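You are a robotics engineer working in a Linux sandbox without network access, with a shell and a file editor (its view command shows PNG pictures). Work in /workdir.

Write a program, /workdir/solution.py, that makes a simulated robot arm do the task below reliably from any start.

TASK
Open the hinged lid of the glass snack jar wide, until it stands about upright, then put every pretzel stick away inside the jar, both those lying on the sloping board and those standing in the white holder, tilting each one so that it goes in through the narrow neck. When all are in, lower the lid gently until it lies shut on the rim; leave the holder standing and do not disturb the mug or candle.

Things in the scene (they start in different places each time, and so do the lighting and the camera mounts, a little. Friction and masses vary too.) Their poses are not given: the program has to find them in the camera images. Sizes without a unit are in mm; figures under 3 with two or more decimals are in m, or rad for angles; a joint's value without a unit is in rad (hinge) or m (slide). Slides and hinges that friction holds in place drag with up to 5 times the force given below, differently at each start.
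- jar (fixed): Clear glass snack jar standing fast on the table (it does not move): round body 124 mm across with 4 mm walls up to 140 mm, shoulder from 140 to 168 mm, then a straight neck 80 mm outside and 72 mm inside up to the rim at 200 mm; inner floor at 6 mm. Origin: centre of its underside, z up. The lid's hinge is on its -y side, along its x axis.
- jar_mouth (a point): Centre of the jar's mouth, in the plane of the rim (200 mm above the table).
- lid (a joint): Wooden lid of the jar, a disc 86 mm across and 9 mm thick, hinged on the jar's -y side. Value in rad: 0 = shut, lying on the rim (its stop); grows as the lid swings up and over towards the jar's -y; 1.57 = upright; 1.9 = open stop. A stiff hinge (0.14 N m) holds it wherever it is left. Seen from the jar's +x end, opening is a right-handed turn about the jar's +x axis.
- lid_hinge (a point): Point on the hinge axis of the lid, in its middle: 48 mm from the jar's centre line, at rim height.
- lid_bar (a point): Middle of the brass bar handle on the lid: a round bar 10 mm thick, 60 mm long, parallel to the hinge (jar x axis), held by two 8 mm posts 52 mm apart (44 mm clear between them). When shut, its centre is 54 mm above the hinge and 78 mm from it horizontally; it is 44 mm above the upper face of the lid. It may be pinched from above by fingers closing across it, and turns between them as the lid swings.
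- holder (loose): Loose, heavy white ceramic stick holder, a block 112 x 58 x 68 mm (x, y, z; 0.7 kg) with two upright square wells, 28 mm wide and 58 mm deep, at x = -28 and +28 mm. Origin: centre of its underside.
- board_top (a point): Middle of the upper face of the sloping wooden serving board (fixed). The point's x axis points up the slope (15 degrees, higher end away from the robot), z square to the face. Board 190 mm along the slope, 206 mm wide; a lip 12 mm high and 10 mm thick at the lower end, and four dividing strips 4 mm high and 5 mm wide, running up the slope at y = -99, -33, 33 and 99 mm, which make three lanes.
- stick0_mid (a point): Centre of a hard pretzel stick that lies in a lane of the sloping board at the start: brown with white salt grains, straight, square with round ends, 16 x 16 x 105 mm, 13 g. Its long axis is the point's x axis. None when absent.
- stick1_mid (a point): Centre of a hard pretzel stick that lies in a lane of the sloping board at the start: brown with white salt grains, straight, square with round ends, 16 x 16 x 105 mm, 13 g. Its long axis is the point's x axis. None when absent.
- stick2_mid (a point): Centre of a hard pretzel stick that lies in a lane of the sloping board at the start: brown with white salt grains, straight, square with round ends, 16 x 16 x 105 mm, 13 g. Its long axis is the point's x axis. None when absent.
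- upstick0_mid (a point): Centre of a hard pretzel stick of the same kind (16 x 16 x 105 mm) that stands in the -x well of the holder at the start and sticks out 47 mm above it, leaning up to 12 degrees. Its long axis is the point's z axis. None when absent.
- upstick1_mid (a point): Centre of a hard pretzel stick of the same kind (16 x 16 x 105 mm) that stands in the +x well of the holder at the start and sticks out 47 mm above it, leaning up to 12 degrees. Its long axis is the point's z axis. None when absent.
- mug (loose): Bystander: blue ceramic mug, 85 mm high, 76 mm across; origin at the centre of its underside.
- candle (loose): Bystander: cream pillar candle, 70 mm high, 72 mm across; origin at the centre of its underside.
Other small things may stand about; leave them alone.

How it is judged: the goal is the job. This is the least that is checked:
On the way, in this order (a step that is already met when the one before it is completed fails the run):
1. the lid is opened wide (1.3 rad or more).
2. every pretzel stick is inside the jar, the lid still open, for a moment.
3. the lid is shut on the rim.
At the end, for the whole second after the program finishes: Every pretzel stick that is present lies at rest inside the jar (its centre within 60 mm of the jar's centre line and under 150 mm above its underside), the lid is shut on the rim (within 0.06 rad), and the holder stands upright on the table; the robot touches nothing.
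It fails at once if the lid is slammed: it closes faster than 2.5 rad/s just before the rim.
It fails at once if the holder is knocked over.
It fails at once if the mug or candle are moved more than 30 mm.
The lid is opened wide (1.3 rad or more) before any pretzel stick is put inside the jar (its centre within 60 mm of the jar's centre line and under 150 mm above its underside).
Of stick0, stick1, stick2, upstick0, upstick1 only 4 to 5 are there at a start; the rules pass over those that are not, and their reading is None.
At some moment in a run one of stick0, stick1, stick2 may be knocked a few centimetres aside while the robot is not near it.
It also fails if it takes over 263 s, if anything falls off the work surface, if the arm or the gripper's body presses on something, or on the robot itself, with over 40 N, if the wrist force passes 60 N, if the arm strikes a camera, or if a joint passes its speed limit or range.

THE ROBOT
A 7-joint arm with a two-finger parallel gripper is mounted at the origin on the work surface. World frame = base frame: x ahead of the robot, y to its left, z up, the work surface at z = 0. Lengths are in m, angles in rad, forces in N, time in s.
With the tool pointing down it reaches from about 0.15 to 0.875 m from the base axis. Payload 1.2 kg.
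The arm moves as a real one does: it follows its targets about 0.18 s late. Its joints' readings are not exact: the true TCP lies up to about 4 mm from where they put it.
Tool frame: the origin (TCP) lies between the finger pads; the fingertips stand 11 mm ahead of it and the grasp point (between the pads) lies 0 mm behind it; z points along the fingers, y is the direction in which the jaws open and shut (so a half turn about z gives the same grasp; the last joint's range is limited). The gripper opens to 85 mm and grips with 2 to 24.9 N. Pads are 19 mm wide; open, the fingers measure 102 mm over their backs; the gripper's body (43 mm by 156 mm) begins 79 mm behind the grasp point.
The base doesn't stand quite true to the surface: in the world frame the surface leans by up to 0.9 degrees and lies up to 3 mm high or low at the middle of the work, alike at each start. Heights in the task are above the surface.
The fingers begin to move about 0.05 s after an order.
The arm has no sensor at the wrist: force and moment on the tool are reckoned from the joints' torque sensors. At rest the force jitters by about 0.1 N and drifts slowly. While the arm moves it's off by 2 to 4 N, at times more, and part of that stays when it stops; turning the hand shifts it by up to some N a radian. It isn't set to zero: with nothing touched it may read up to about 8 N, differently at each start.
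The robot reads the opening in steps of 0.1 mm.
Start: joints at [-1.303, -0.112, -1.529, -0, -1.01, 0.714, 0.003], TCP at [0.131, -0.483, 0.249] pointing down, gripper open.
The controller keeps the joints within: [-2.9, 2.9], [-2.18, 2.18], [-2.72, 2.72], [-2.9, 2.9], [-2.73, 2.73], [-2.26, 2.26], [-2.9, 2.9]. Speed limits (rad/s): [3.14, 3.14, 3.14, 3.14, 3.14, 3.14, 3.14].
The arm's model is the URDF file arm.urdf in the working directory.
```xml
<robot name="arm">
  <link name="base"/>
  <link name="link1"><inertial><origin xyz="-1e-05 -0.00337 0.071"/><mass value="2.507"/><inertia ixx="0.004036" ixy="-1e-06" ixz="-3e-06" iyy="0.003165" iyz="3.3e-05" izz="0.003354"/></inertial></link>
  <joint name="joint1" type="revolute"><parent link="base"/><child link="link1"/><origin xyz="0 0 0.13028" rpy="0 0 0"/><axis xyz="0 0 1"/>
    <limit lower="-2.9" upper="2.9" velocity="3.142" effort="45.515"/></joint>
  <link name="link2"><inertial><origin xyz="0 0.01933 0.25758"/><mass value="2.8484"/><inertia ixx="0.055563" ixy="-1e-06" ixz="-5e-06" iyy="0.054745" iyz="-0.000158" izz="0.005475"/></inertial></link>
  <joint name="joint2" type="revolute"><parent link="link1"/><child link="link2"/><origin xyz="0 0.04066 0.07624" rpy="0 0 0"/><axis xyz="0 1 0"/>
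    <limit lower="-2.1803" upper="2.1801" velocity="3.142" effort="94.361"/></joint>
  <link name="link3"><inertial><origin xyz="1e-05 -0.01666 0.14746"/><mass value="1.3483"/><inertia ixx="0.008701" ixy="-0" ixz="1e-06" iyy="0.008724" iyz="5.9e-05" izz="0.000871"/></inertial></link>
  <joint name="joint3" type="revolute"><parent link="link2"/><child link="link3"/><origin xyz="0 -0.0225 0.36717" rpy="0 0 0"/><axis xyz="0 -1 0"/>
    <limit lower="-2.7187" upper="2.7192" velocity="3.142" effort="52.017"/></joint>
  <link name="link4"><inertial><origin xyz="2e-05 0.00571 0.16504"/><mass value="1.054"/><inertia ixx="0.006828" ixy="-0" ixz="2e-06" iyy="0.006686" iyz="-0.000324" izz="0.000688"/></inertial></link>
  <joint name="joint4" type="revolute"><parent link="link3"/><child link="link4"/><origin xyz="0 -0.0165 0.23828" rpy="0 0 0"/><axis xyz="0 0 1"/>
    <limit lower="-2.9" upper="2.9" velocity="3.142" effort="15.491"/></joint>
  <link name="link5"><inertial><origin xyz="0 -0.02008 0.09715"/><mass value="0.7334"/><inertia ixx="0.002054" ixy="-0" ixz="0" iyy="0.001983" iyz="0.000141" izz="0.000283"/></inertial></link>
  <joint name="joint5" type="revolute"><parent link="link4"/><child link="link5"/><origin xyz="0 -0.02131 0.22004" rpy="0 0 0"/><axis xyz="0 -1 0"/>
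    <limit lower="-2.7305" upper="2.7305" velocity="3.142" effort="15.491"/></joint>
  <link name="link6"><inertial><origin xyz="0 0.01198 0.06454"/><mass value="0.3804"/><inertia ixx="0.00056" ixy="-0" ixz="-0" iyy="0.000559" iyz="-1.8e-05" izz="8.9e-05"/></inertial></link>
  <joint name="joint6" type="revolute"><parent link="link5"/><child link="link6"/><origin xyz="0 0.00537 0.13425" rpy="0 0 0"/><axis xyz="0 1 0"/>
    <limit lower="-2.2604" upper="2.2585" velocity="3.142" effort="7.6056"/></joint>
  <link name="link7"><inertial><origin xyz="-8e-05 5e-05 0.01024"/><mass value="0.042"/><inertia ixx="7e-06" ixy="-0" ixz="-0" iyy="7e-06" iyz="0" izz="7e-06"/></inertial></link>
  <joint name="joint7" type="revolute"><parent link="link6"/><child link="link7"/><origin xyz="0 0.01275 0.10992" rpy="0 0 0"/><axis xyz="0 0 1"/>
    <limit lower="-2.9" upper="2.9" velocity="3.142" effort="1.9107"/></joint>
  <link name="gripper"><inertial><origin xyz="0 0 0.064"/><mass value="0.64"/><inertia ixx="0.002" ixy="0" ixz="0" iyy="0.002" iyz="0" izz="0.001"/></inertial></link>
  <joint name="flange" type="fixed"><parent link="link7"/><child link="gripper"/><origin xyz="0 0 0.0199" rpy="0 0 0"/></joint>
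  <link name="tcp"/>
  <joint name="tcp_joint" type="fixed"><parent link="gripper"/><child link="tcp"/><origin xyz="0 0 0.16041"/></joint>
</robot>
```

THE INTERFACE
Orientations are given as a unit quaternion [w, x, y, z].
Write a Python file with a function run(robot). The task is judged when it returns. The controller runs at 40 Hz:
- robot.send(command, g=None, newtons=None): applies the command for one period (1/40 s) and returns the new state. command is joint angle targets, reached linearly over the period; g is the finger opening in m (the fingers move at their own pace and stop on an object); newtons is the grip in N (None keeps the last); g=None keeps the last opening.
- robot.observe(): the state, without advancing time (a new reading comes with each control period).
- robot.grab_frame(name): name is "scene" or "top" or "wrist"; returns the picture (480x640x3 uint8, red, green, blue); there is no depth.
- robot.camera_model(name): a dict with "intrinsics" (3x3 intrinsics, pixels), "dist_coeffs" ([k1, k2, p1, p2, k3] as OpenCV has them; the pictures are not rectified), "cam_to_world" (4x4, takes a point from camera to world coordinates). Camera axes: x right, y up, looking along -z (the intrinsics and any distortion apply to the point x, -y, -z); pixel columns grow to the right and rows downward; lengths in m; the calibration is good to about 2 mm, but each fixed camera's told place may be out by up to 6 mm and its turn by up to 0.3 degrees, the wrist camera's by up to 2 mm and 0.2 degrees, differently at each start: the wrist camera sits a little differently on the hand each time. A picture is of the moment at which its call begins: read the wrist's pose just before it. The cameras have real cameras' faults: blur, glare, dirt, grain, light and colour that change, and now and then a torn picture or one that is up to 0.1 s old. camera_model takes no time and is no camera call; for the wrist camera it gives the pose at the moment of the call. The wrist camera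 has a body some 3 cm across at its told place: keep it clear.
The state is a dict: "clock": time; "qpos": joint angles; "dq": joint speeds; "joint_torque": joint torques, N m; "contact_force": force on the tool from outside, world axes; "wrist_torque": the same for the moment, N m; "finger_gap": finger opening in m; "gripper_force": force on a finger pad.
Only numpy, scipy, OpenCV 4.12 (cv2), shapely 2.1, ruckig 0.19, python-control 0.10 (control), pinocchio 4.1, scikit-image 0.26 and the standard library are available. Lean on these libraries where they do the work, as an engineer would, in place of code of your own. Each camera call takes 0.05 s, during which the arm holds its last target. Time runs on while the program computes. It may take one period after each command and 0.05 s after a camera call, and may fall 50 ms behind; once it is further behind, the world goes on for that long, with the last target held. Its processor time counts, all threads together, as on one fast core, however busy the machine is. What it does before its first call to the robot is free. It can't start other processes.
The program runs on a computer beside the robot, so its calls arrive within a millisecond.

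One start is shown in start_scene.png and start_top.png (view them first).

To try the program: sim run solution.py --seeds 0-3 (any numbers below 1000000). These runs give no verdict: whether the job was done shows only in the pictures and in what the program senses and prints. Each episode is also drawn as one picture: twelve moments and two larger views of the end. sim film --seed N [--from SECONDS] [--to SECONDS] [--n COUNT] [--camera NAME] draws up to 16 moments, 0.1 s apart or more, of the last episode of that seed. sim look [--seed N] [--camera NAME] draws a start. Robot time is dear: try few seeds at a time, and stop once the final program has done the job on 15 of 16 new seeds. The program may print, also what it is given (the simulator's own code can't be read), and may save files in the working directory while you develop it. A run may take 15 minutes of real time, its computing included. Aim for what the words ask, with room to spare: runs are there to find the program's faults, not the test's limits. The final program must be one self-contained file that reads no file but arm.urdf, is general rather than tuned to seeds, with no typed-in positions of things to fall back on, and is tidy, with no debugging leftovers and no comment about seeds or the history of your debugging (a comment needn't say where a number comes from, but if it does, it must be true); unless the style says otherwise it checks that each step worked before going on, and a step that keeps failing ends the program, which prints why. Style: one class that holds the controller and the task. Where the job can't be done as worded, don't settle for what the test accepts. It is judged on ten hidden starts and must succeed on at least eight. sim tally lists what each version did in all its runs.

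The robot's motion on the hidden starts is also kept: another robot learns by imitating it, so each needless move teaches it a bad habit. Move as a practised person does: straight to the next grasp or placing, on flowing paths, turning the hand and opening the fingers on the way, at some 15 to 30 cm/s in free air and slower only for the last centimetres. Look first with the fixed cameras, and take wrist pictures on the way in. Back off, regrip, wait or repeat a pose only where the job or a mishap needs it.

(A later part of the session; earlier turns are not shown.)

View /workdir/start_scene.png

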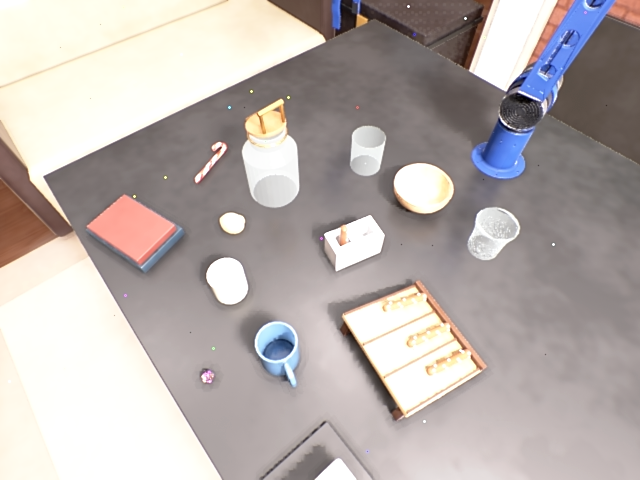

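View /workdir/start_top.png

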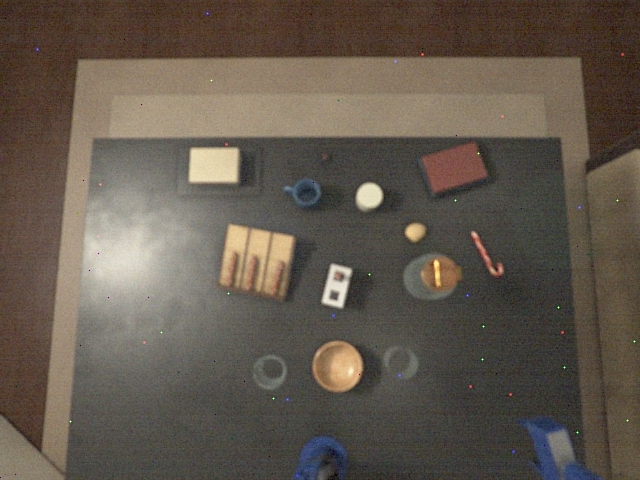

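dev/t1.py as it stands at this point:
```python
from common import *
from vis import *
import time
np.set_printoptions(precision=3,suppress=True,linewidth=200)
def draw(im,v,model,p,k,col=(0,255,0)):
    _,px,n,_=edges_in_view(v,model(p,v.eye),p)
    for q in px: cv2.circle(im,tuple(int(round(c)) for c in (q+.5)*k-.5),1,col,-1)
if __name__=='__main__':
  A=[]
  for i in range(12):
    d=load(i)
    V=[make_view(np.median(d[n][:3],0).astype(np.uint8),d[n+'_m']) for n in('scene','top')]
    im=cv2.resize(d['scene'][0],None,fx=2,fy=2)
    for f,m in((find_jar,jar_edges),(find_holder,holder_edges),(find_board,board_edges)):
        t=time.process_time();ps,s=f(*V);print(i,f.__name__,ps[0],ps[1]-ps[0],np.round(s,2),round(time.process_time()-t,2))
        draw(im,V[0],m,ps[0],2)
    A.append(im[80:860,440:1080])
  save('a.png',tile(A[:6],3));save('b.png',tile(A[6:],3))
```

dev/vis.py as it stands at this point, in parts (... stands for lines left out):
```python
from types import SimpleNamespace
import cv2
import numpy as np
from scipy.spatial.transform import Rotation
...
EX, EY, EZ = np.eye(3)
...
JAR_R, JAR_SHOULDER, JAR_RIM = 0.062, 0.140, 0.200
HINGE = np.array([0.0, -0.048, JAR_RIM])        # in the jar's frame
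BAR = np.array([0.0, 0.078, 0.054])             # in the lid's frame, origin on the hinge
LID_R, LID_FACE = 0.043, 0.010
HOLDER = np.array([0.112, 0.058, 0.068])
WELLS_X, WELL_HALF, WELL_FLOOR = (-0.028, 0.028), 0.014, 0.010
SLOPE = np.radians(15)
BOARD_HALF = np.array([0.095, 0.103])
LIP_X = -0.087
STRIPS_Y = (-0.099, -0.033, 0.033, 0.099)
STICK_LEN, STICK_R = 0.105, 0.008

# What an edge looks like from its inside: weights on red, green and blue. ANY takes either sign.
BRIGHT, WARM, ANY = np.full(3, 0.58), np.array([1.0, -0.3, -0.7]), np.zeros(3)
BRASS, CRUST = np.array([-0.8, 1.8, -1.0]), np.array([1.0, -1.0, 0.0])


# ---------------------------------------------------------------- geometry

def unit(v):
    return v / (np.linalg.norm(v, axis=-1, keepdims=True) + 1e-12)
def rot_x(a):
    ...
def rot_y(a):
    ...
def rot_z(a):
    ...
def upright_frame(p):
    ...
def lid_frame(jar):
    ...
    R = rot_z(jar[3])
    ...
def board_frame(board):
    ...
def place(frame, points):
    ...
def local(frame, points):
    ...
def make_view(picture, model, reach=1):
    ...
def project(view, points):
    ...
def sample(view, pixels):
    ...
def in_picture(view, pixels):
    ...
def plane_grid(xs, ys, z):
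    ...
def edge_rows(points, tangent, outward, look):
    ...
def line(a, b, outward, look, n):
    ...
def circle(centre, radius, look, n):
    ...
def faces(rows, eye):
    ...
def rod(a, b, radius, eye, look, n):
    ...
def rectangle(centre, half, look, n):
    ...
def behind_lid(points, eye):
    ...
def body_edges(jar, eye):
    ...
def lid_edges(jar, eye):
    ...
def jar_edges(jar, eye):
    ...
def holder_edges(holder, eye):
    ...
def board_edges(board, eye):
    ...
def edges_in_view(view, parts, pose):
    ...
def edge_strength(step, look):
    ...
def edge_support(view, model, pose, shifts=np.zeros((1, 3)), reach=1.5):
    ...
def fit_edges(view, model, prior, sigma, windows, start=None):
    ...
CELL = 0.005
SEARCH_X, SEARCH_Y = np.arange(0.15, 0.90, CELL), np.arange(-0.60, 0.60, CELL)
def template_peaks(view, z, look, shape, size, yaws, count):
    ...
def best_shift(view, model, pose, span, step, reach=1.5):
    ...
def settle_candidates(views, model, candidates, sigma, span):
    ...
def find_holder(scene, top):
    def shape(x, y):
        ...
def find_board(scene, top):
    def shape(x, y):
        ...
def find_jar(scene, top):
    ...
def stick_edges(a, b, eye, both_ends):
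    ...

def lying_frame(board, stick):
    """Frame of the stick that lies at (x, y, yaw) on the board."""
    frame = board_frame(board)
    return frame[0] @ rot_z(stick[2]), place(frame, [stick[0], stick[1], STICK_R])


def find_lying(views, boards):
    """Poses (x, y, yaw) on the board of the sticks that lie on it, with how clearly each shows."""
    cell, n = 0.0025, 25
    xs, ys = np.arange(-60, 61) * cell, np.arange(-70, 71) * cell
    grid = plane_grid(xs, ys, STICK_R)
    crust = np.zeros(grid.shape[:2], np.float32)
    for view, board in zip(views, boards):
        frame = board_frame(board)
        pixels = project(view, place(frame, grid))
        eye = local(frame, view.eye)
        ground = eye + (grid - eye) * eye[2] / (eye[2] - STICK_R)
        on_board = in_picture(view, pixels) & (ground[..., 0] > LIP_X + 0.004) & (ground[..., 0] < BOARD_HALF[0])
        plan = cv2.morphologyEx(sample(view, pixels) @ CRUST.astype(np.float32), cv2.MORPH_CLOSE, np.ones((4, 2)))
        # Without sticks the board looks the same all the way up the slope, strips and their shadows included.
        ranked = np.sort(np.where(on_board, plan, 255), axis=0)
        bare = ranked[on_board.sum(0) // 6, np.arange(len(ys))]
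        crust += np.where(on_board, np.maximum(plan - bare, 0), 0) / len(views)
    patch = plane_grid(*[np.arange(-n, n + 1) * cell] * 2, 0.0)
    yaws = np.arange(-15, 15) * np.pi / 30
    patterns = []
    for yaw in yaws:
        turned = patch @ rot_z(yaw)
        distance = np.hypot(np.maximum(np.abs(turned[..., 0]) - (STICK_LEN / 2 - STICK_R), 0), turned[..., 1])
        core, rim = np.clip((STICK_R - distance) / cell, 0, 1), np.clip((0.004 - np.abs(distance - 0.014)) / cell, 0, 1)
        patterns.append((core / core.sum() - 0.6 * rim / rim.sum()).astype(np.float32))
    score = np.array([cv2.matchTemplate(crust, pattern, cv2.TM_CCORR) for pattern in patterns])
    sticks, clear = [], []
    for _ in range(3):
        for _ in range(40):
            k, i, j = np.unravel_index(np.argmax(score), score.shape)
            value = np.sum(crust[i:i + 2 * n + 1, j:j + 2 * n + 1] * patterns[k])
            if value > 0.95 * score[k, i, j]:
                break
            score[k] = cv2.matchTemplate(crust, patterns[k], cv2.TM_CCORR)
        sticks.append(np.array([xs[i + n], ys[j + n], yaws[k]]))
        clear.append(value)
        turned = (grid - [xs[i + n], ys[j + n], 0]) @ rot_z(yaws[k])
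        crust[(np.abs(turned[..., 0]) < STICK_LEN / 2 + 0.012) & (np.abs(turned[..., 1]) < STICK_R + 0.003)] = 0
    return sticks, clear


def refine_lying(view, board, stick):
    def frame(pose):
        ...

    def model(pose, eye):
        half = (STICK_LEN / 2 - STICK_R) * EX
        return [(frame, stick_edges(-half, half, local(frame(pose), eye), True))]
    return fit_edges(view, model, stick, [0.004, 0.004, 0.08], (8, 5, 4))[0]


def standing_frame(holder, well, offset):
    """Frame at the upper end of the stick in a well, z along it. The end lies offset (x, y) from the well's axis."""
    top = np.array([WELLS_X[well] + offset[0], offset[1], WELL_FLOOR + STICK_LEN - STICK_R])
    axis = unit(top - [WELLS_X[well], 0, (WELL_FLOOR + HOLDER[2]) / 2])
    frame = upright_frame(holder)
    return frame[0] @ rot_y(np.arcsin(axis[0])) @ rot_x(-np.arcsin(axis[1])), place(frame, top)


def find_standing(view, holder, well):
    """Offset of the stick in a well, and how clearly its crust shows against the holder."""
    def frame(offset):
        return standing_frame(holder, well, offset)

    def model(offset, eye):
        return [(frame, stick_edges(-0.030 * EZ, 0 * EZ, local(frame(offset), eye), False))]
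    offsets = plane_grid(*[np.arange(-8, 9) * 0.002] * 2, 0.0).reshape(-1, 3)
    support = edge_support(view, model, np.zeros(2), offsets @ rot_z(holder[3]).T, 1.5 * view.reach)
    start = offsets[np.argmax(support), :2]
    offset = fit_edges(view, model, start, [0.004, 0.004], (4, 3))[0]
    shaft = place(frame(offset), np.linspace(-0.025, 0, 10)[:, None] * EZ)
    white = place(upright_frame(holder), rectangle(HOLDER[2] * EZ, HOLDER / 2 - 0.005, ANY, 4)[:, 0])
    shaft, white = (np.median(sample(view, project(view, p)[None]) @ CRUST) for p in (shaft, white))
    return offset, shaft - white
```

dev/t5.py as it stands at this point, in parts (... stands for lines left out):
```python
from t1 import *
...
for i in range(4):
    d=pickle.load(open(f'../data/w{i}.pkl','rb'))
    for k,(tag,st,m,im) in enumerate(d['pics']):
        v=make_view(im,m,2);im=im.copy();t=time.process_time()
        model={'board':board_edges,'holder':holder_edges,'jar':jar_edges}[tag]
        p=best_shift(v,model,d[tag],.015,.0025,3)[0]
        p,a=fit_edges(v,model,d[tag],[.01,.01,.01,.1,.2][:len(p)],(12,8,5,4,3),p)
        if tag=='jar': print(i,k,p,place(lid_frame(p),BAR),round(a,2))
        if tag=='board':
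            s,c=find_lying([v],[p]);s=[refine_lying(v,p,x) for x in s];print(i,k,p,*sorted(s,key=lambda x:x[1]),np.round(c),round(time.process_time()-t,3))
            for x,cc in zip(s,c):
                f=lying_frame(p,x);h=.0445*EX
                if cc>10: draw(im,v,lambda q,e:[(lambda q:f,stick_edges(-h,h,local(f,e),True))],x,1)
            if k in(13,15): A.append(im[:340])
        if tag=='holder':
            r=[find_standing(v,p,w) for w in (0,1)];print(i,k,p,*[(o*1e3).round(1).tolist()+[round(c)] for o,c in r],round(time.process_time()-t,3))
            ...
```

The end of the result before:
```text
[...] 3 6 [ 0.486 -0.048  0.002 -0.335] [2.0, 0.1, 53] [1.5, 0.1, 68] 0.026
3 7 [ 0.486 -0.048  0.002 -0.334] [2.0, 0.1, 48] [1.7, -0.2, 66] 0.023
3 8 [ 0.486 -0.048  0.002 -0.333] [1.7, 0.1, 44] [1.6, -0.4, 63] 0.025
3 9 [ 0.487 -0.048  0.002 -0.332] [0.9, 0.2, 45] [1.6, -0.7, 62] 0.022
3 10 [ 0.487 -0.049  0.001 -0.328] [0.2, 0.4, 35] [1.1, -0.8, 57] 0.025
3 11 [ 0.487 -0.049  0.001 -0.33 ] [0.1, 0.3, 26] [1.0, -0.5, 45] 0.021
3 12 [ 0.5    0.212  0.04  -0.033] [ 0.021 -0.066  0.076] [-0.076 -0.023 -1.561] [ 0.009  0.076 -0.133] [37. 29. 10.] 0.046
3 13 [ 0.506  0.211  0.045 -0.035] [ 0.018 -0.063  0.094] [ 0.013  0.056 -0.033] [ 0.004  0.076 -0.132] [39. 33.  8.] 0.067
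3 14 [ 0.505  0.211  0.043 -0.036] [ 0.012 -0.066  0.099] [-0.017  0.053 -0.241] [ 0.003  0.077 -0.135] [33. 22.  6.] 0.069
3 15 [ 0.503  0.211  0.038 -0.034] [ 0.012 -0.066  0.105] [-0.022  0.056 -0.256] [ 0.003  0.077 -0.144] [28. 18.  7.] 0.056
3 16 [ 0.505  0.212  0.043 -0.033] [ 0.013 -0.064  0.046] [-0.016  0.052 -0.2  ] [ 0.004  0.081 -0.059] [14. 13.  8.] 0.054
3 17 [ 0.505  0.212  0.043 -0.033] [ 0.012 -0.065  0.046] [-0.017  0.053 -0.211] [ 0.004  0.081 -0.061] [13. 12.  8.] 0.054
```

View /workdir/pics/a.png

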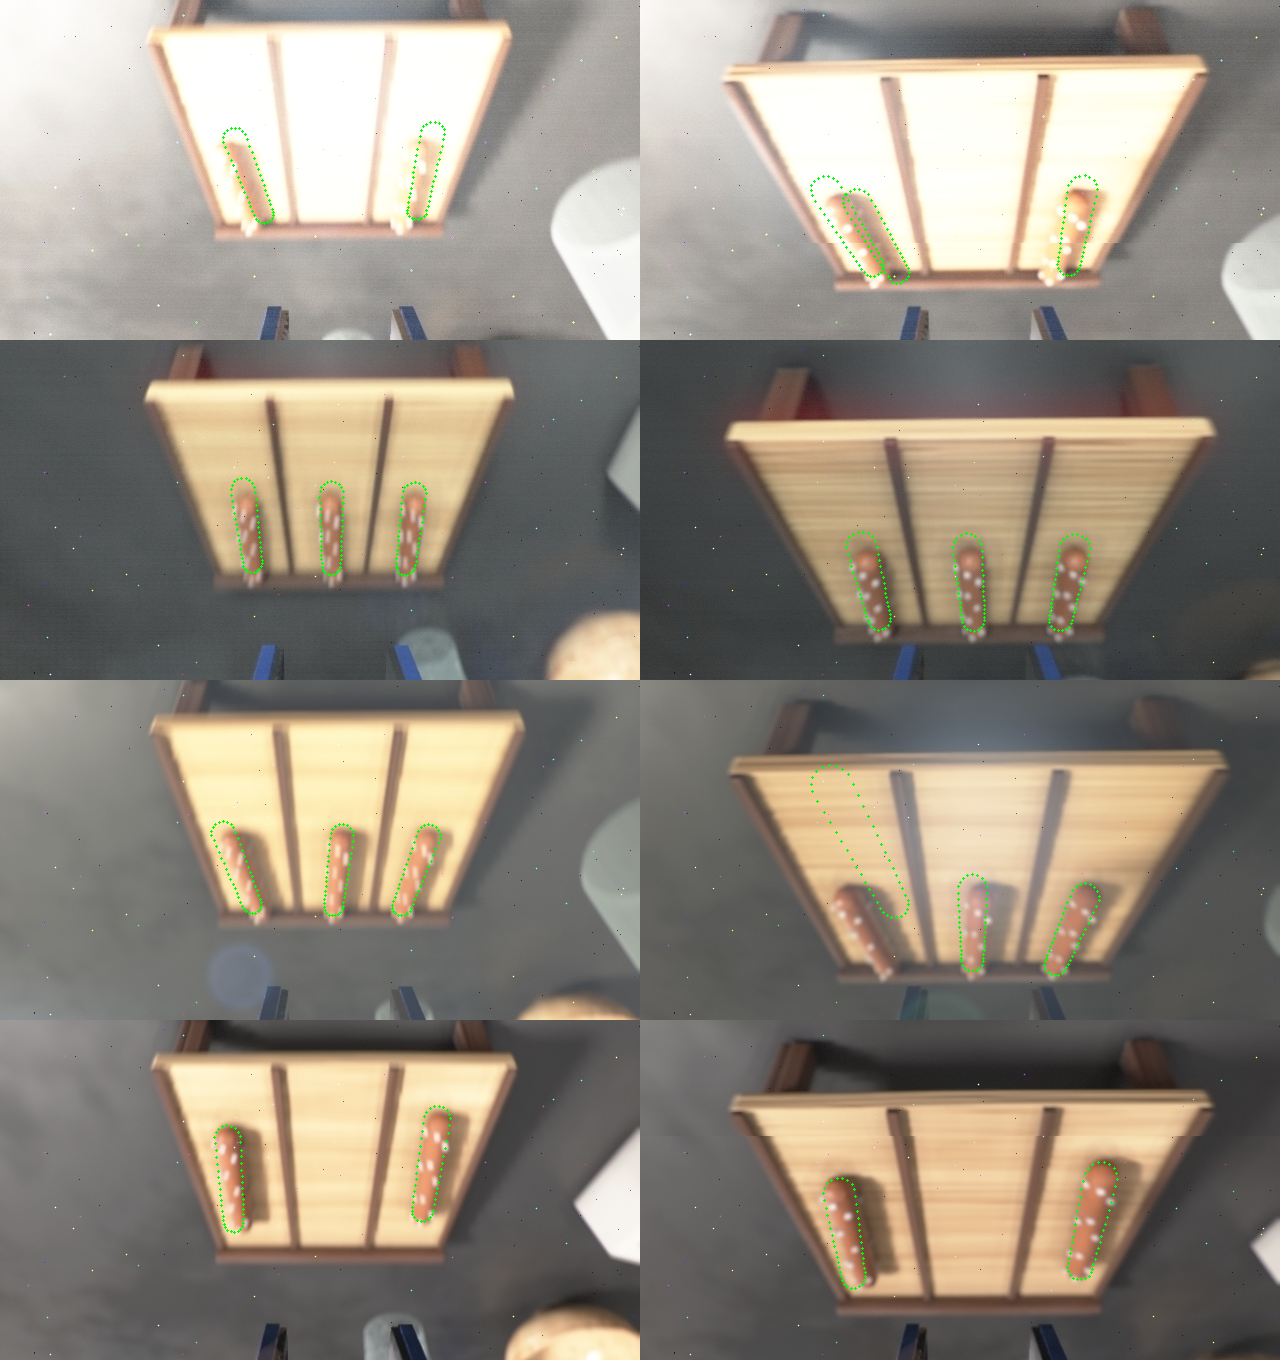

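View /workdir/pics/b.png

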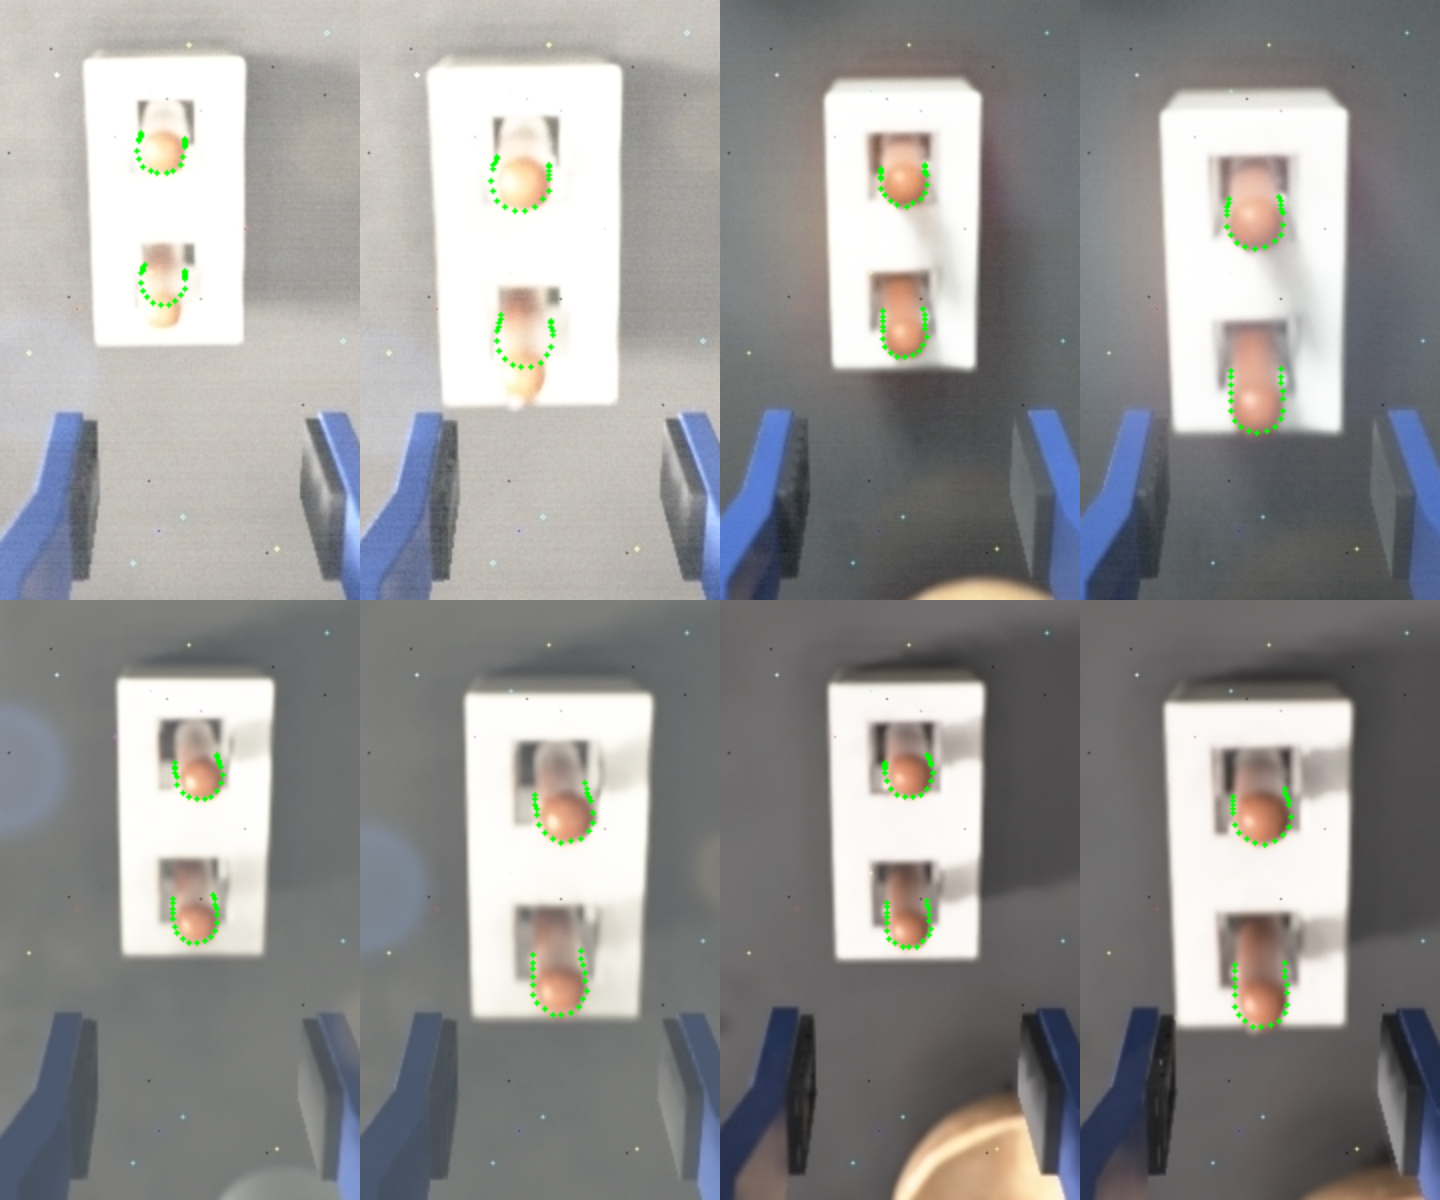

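```bash
cd /workdir/dev; cat > t6.py <<'E'
from t1 import *
cases=[]
for i in range(4):
    d=pickle.load(open(f'../data/w{i}.pkl','rb'))
    for k in (12,14):
        tag,st,m,im=d['pics'][k];v=make_view(im,m,2)
        p=best_shift(v,board_edges,d[tag],.015,.0025,3)[0];p,a=fit_edges(v,board_edges,d[tag],[.01,.01,.01,.1],(12,8,5,4,3),p);cases.append((v,p))
for i in (0,8,9,11):
    d=load(i);V=[make_view(np.median(d[n][:3],0).astype(np.uint8),d[n+'_m']) for n in('scene','top')];b=find_board(*V)[0];cases+=list(zip(V,b))
A=[]
for v,p in cases:
    g=plane_grid(np.arange(.1,-.11,-.001),np.arange(.11,-.11,-.001),.008)
    c=sample(v,project(v,place(board_frame(p),g)));R,G,B=c.transpose(2,0,1)
    def gr(f): 
        return np.dstack([np.clip(f,0,255)]*3).astype(np.uint8)
    print(c[130,40].round(),c[130,56].round(),c[130,175].round(),c[30,110].round(),c[30,77].round())
    A.append(np.hstack([c.astype(np.uint8),gr((R-G)*2.5),gr(((R-G)-.7*(G-B))*3+80),gr((R-G)/(R-B+25)*400)]))
save('a.png',tile(A,2))
E
python t6.py
```

View /workdir/pics/a.png

```text
[249. 211. 183.] [237. 199. 157.] [254. 235. 207.] [255. 255. 254.] [232. 202. 184.]
[236. 168. 134.] [225. 186. 154.] [254. 226. 190.] [255. 255. 254.] [227. 195. 182.]
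[226. 201. 173.] [140. 105.  85.] [196. 150. 126.] [244. 225. 179.] [135. 115. 111.]
[187. 169. 148.] [109.  83.  66.] [177. 146. 131.] [223. 196. 151.] [93. 72. 63.]
[242. 195. 168.] [177. 147. 117.] [209. 158. 127.] [254. 245. 196.] [174. 140. 118.]
[177. 140. 132.] [155. 142. 133.] [184. 133. 106.] [244. 219. 170.] [172. 165. 167.]
[154. 116. 100.] [188. 150. 112.] [237. 177. 142.] [250. 227. 177.] [135. 103.  83.]
[124.  81.  62.] [158. 125.  93.] [222. 143. 103.] [243. 210. 158.] [123.  94.  78.]
[237. 189. 169.] [234. 200. 172.] [247. 207. 175.] [255. 255. 249.] [214. 182. 171.]
[197. 147. 121.] [179. 142. 115.] [180. 125. 100.] [247. 216. 168.] [211. 168. 134.]
[255. 246. 208.] [255. 240. 202.] [255. 248. 209.] [255. 255. 255.] [243. 214. 187.]
[187. 122.  95.] [177. 128.  91.] [219. 153. 118.] [246. 205. 150.] [204. 145. 105.]
[239. 163. 121.] [244. 217. 165.] [255. 245. 201.] [255. 243. 203.] [224. 172. 134.]
[236. 175. 129.] [221. 169. 120.] [255. 248. 193.] [255. 249. 199.] [237. 199. 144.]
[253. 202. 154.] [173. 119.  91.] [246. 176. 131.] [255. 254. 216.] [197. 147. 114.]
[232. 192. 156.] [173. 145. 129.] [194. 147. 125.] [254. 243. 215.] [233. 207. 178.]
```

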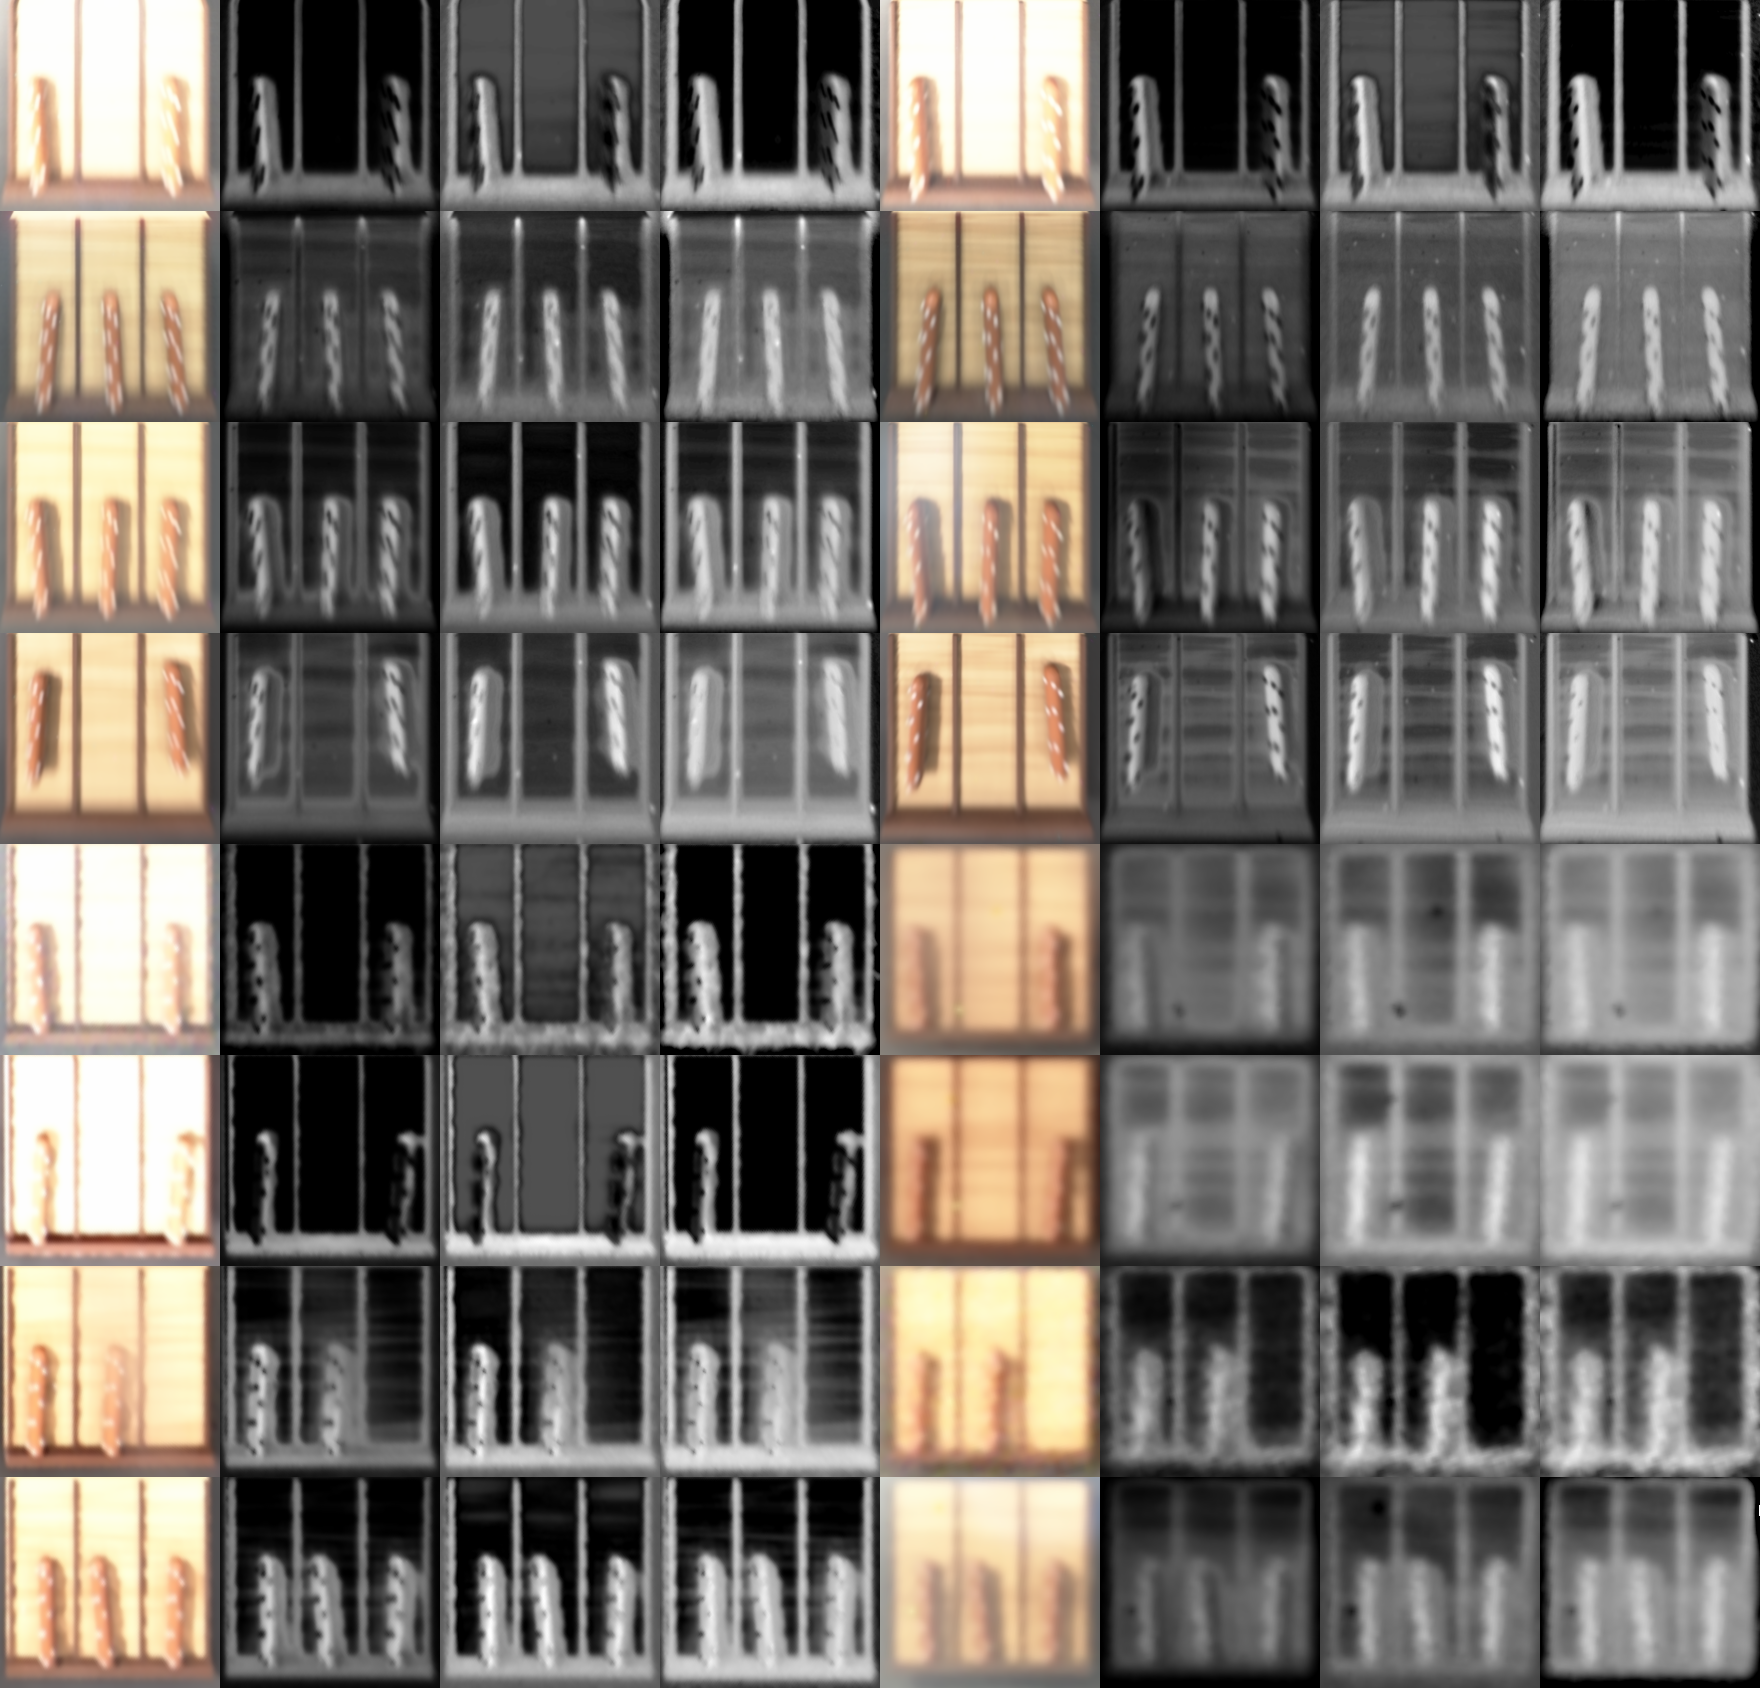

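```bash
cd /workdir/dev; python - <<'E'
s=open('vis.py').read()
a=s.index('def find_lying');b=s.index('def standing_frame')
s=s[:a]+'''def crust_map(view, board, grid):
    """How much redder than the bare board each point of a grid over the board looks."""
    pixels = project(view, place(board_frame(board), grid))
    seen = in_picture(view, pixels)
    light = np.log(-np.log(1 - (sample(view, pixels) + 3) / 260))      # spreads out the crowded highlights
    red = cv2.morphologyEx(light @ np.float32([100, -190, 90]), cv2.MORPH_CLOSE, np.ones((5, 1)))
    face = seen & (grid[..., 0] > LIP_X + 0.005) & (grid[..., 0] < 0.088)
    # The lip looks the same all the way across and the strips all the way up, so rows and columns give the bare look.
    for axis, valid, share in ((1, seen & (np.abs(grid[..., 1]) < 0.093), 0.3), (0, face, 0.2)):
        rank = (valid.sum(axis, keepdims=True) * share).astype(int)
        red = red - np.take_along_axis(np.sort(np.where(valid, red, 1e3), axis), rank, axis)
    return np.clip(red, 0, 70) * seen * (np.abs(grid[..., 0]) < 0.098) * (np.abs(grid[..., 1]) < 0.108)


def stick_patterns():
    n = int(0.065 / FINE_CELL)
    patch = plane_grid(*[np.arange(-n, n + 1) * FINE_CELL] * 2, 0.0)
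    patterns = []
    for yaw in STICK_YAWS:
        turned = patch @ rot_z(yaw)
        distance = np.hypot(np.maximum(np.abs(turned[..., 0]) - (STICK_LEN / 2 - STICK_R), 0), turned[..., 1])
        core = np.clip((STICK_R - distance) / FINE_CELL, 0, 1)
        rim = np.clip((0.004 - np.abs(distance - 0.013)) / FINE_CELL, 0, 1)
        patterns.append((core / core.sum() - 0.6 * rim / rim.sum()).astype(np.float32))
    return patterns


FINE_CELL, STICK_YAWS = 0.0025, np.arange(-15, 15) * np.pi / 30
STICK_PATTERNS = stick_patterns()


def find_lying(views, boards):
    """Poses (x, y, yaw) on the board of the sticks that lie on it."""
    xs, ys = np.arange(-60, 61) * FINE_CELL, np.arange(-66, 67) * FINE_CELL
    grid = plane_grid(xs, ys, STICK_R)
    crust = np.mean([crust_map(v, b, grid) for v, b in zip(views, boards)], 0).astype(np.float32)
    n = len(STICK_PATTERNS[0]) // 2
    score = np.array([cv2.matchTemplate(crust, pattern, cv2.TM_CCORR) for pattern in STICK_PATTERNS])
    sticks, strengths, dbg = [], [], []
    for _ in range(4):
        for _ in STICK_YAWS:
            k, i, j = np.unravel_index(np.argmax(score), score.shape)
            strength = np.sum(crust[i:i + 2 * n + 1, j:j + 2 * n + 1] * STICK_PATTERNS[k])
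            if strength > 0.95 * score[k, i, j] or score[k, i, j] < 4:
                break
            score[k] = cv2.matchTemplate(crust, STICK_PATTERNS[k], cv2.TM_CCORR)
        stick = np.array([xs[i + n], ys[j + n], STICK_YAWS[k]])
        turned = (grid - [stick[0], stick[1], 0]) @ rot_z(stick[2])
        crust[(np.abs(turned[..., 0]) < STICK_LEN / 2 + 0.012) & (np.abs(turned[..., 1]) < STICK_R + 0.003)] = 0
        # A fainter find right beside a stick is its shadow.
        needed = [(0.7 if np.hypot(*(stick - s)[:2]) < 0.028 else 0.3) * c for s, c in zip(sticks, strengths)]
        dbg.append(round(float(strength)))
        if strength > max(needed + [8]) and len(sticks) < 3:
            sticks.append(stick)
            strengths.append(strength)
    return sticks, dbg


'''+s[b:]
s=s.replace("BRASS, CRUST = np.array([-0.8, 1.8, -1.0]), np.array([1.0, -1.0, 0.0])","BRASS, CRUST = np.array([-0.8, 1.8, -1.0]), np.array([1.0, -0.5, -0.5])")
s=s.replace("offset = fit_edges(view, model, start, [0.004, 0.004], (4, 3))[0]","offset = fit_edges(view, model, start, [0.004, 0.004], (4, 3))[0]")
open('vis.py','w').write(s)
t=open('t5.py').read().replace("s=[refine_lying(v,p,x) for x in s];","").replace("if cc>10: ","").replace("if tag=='jar': print","if 0: print")
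open('t5.py','w').write(t)
E
OMP_NUM_THREADS=1 python t5.py
```

View /workdir/pics/a.png

```text
0 [-0.028 -0.062  0.   ] [-0.03   0.072  0.105] [31 29 17 17] [47 46 33 29] [19 13  5  4] 0.021 | [-1.0, 1.0, 89] [1.0, 4.0, 45] [1.0, -0.0, 83] [2.0, 3.0, 39]
1 [-0.035  0.062 -0.105] [-0.033 -0.003  0.   ] [-0.033 -0.062  0.105] [30 27 25  8] [40 36 31 12] [19 19 19  0] 0.021 | [1.0, 1.0, 98] [0.0, 2.0, 44] [3.0, 2.0, 97] [1.0, 2.0, 36]
2 [-0.028  0.     0.   ] [-0.03   0.07   0.105] [-0.028 -0.06   0.   ] [37 36 34 29] [52 51 49 47] [25 24 21 10] 0.017 | [1.0, -0.0, 102] [-1.0, 1.0, 36] [-3.0, -2.0, 96] [-4.0, 1.0, 38]
3 [0.    0.072 0.   ] [ 0.01  -0.065  0.105] [ 0.015 -0.083  0.105] [34 33 32 31] [49 59 45 61] [23 20  6  6] 0.018 | [2.0, -0.0, 103] [3.0, -1.0, 50] [1.0, -1.0, 103] [3.0, -0.0, 46]
4 [-0.028  0.075  0.105] [-0.028 -0.003  0.   ] [-0.028 -0.065  0.   ] [34 29 26 21] [49 46 43 36] [24 21 18  8] 0.015 | [1.0, -3.0, 87] [-2.0, 4.0, 41] [6.0, 10.0, 1] [16.0, -15.0, -1]
5 [-0.035 -0.06   0.   ] [-0.035  0.072  0.   ] [-0.035  0.005  0.   ] [33 29 29 18] [42 36 34 30] [25 24 23  0] 0.016 | [2.0, -1.0, 71] [-2.0, 1.0, 50] [-10.0, -14.0, 3] [-4.0, 0.0, 6]
6 [-0.033  0.005  0.   ] [-0.033  0.068 -0.105] [-0.03 -0.07  0.  ] [41 38 35 24] [46 43 42 27] [35 34 26 23] 0.019 | [-1.0, -2.0, 72] [1.0, 3.0, 58] [-1.0, 0.0, 77] [-2.0, 3.0, 63]
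7 [-0.033  0.07   0.105] [-0.033 -0.062 -0.105] [-0.02   0.003 -0.105] [28 24 22  9] [35 30 25 11] [23 22 20  8] 0.024 | [0.0, 1.0, 84] [0.0, 1.0, 51] [2.0, 1.0, 66] [1.0, 1.0, 46]
8 [-0.028  0.065  0.   ] [-0.03  -0.072 -0.105] [ 0.05  -0.062  0.   ] [19 13  9  7] [32 22 19 15] [19 17  6  0] 0.024 | [-2.0, -2.0, 88] [-3.0, 2.0, 33] [8.0, 16.0, 94] [-2.0, 2.0, 32]
9 [-0.033  0.075  0.   ] [0.048 0.1   0.   ] [ 0.058 -0.1    0.   ] [38 31 24 23] [45 30 28 33] [33 32 27 21] 0.019 | [1.0, 1.0, 106] [-0.0, 4.0, 62] [-0.0, 0.0, 105] [-3.0, -1.0, 65]
10 [-0.028  0.07  -0.105] [-0.028 -0.065  0.   ] [-0.028 -0.005 -0.105] [41 38 38 22] [53 53 51 32] [30 25 25 14] 0.028 | [-2.0, -1.0, 103] [-0.0, 3.0, 58] [-2.0, -3.0, 0] [-9.0, 13.0, 7]
11 [-0.03   0.062  0.   ] [ 0.052 -0.1    0.   ] [-0.03  -0.062  0.   ] [31 30 29 28] [49 44 43 42] [19 16 14 14] 0.023 | [1.0, -2.0, 102] [-2.0, 1.0, 39] [0.0, 8.0, 0] [16.0, -16.0, -1]
0 6 [ 0.557 -0.265  0.005  0.235] [2.9, 2.0, 43] [3.0, 0.5, 46] 0.022
0 7 [ 0.557 -0.265  0.004  0.238] [2.9, 2.3, 42] [2.6, 0.4, 48] 0.028
0 8 [ 0.559 -0.265  0.007  0.239] [3.0, 2.6, 44] [2.0, 0.9, 49] 0.026
0 9 [ 0.559 -0.266  0.007  0.237] [11.9, 1.0, 39] [1.9, 0.8, 54] 0.023
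0 10 [ 0.559 -0.266  0.004  0.241] [0.0, 2.9, 37] [1.6, 0.6, 32] 0.026
0 11 [ 0.559 -0.266  0.005  0.246] [0.4, 2.8, 34] [1.6, 0.9, 29] 0.027
0 12 [0.567 0.237 0.043 0.223] [-0.022 -0.07   0.   ] [-0.025  0.033  0.   ] [-0.022  0.068  0.   ] [47 43 18 19] 0.038
0 13 [0.571 0.238 0.044 0.222] [-0.025 -0.07   0.105] [-0.028  0.065  0.105] [-0.022  0.1    0.   ] [42 36 17 16] 0.038
0 14 [0.57  0.237 0.044 0.222] [-0.022 -0.07   0.105] [-0.025  0.07   0.   ] [47 46 21 13] 0.049
0 15 [0.569 0.237 0.04  0.221] [-0.022 -0.07   0.   ] [-0.022  0.072  0.105] [46 45 26 24] 0.035
0 16 [0.57  0.237 0.042 0.219] [-0.033 -0.06   0.   ] [-0.028  0.075  0.   ] [0.05  0.098 0.   ] [31 24 10 10] 0.041
0 17 [0.57  0.237 0.042 0.221] [-0.013 -0.062  0.105] [-0.022  0.072  0.   ] [46 32 25 19] 0.048
1 6 [ 0.528 -0.018  0.002 -0.084] [2.8, 0.5, 75] [2.5, 0.5, 69] 0.022
1 7 [ 0.528 -0.019  0.002 -0.087] [2.7, 0.3, 76] [2.7, 0.5, 74] 0.024
1 8 [ 0.528 -0.018  0.    -0.082] [1.9, 0.2, 62] [2.8, -0.1, 69] 0.023
1 9 [ 0.528 -0.019  0.001 -0.083] [1.6, 0.1, 64] [2.7, 0.0, 62] 0.023
1 10 [ 0.528 -0.019 -0.001 -0.081] [0.4, 0.4, 65] [2.4, 0.5, 63] 0.026
1 11 [ 0.528 -0.019 -0.001 -0.08 ] [0.5, 0.4, 65] [2.4, 0.6, 63] 0.022
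1 12 [ 0.5    0.238  0.043 -0.096] [-0.03  -0.062  0.105] [-0.03  -0.003  0.105] [-0.028  0.06  -0.105] [32 31 31 11] 0.039
1 13 [ 0.499  0.238  0.043 -0.097] [-0.033 -0.065  0.105] [-0.03  -0.003  0.105] [-0.033  0.062 -0.105] [29 28 28  0] 0.052
1 14 [ 0.497  0.238  0.042 -0.097] [-0.03  -0.065  0.105] [-0.028 -0.003  0.105] [-0.028  0.06  -0.105] [27 26 26  0] 0.044
1 15 [ 0.497  0.237  0.042 -0.097] [-0.03  -0.065  0.105] [-0.025 -0.003  0.105] [-0.025  0.06  -0.105] [26 26 24  0] 0.053
1 16 [ 0.497  0.237  0.043 -0.096] [-0.028 -0.065  0.105] [-0.025 -0.003  0.105] [-0.025  0.06  -0.105] [25 24 24  7] 0.043
1 17 [ 0.497  0.237  0.042 -0.096] [-0.028 -0.065  0.105] [-0.025 -0.003  0.105] [-0.022  0.06  -0.105] [25 24 24  7] 0.045
2 6 [ 0.537 -0.272  0.002 -0.44 ] [2.4, 0.4, 66] [-0.8, -0.5, 76] 0.021
2 7 [ 0.537 -0.272  0.002 -0.44 ] [2.4, 0.3, 57] [-0.8, -0.6, 76] 0.02
2 8 [ 0.537 -0.272  0.003 -0.435] [2.9, 0.3, 63] [-0.4, -0.8, 72] 0.024
2 9 [ 0.537 -0.272  0.002 -0.439] [2.1, 0.2, 48] [-0.7, -0.9, 70] 0.025
2 10 [ 0.537 -0.272  0.001 -0.44 ] [1.2, -0.1, 31] [-1.3, -1.3, 57] 0.036
2 11 [ 0.537 -0.272  0.001 -0.441] [1.1, -0.1, 31] [-1.3, -1.3, 55] 0.025
2 12 [ 0.543  0.222  0.04  -0.033] [-0.03  -0.058  0.   ] [-0.028  0.     0.   ] [-0.028  0.072  0.105] [39 39 38 21] 0.037
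2 13 [ 0.548  0.223  0.041 -0.036] [-0.035 -0.06   0.   ] [-0.033  0.     0.   ] [-0.035  0.07   0.105] [39 38 34 12] 0.036
2 14 [ 0.545  0.222  0.04  -0.033] [-0.035 -0.06   0.   ] [-0.03  0.    0.  ] [-0.033  0.072  0.105] [34 31 23  0] 0.047
2 15 [ 0.545  0.222  0.04  -0.035] [-0.035 -0.06   0.   ] [-0.033  0.     0.   ] [-0.03   0.072  0.105] [25 25 22  0] 0.045
2 16 [ 0.546  0.222  0.041 -0.036] [-0.048 -0.06   0.   ] [-0.03  0.    0.  ] [-0.033  0.072  0.105] [25 21 21 10] 0.041
2 17 [ 0.546  0.222  0.041 -0.036] [-0.048 -0.06   0.   ] [-0.03  0.    0.  ] [-0.033  0.072  0.105] [24 22 21 10] 0.035
3 6 [ 0.486 -0.048  0.002 -0.335] [2.0, 0.0, 63] [1.6, 0.0, 83] 0.021
3 7 [ 0.486 -0.048  0.002 -0.334] [2.0, 0.1, 57] [1.7, -0.2, 81] 0.026
3 8 [ 0.486 -0.048  0.002 -0.333] [1.8, 0.1, 52] [1.6, -0.4, 76] 0.022
3 9 [ 0.487 -0.048  0.002 -0.332] [1.0, 0.1, 53] [1.6, -0.7, 76] 0.026
3 10 [ 0.487 -0.049  0.001 -0.328] [0.3, 0.4, 41] [1.2, -0.8, 68] 0.022
3 11 [ 0.487 -0.049  0.001 -0.33 ] [0.2, 0.3, 29] [1.1, -0.5, 53] 0.018
3 12 [ 0.5    0.212  0.04  -0.033] [ 0.018 -0.065  0.105] [ 0.007  0.075 -0.105] [40 34  1  5] 0.036
3 13 [ 0.506  0.211  0.045 -0.035] [ 0.013 -0.062  0.105] [ 0.003  0.075 -0.105] [40 34  1  5] 0.033
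3 14 [ 0.505  0.211  0.043 -0.036] [ 0.013 -0.065  0.105] [ 0.005  0.075 -0.105] [35 27  1  5] 0.044
3 15 [ 0.503  0.211  0.038 -0.034] [ 0.013 -0.065  0.105] [ 0.005  0.075 -0.105] [28 22  0  4] 0.034
3 16 [ 0.505  0.212  0.043 -0.033] [ 0.005 -0.068  0.105] [ 0.005  0.075 -0.105] [20 19  5  5] 0.047
3 17 [ 0.505  0.212  0.043 -0.033] [ 0.005 -0.068  0.105] [ 0.005  0.075 -0.105] [20 18  5  4] 0.047
```

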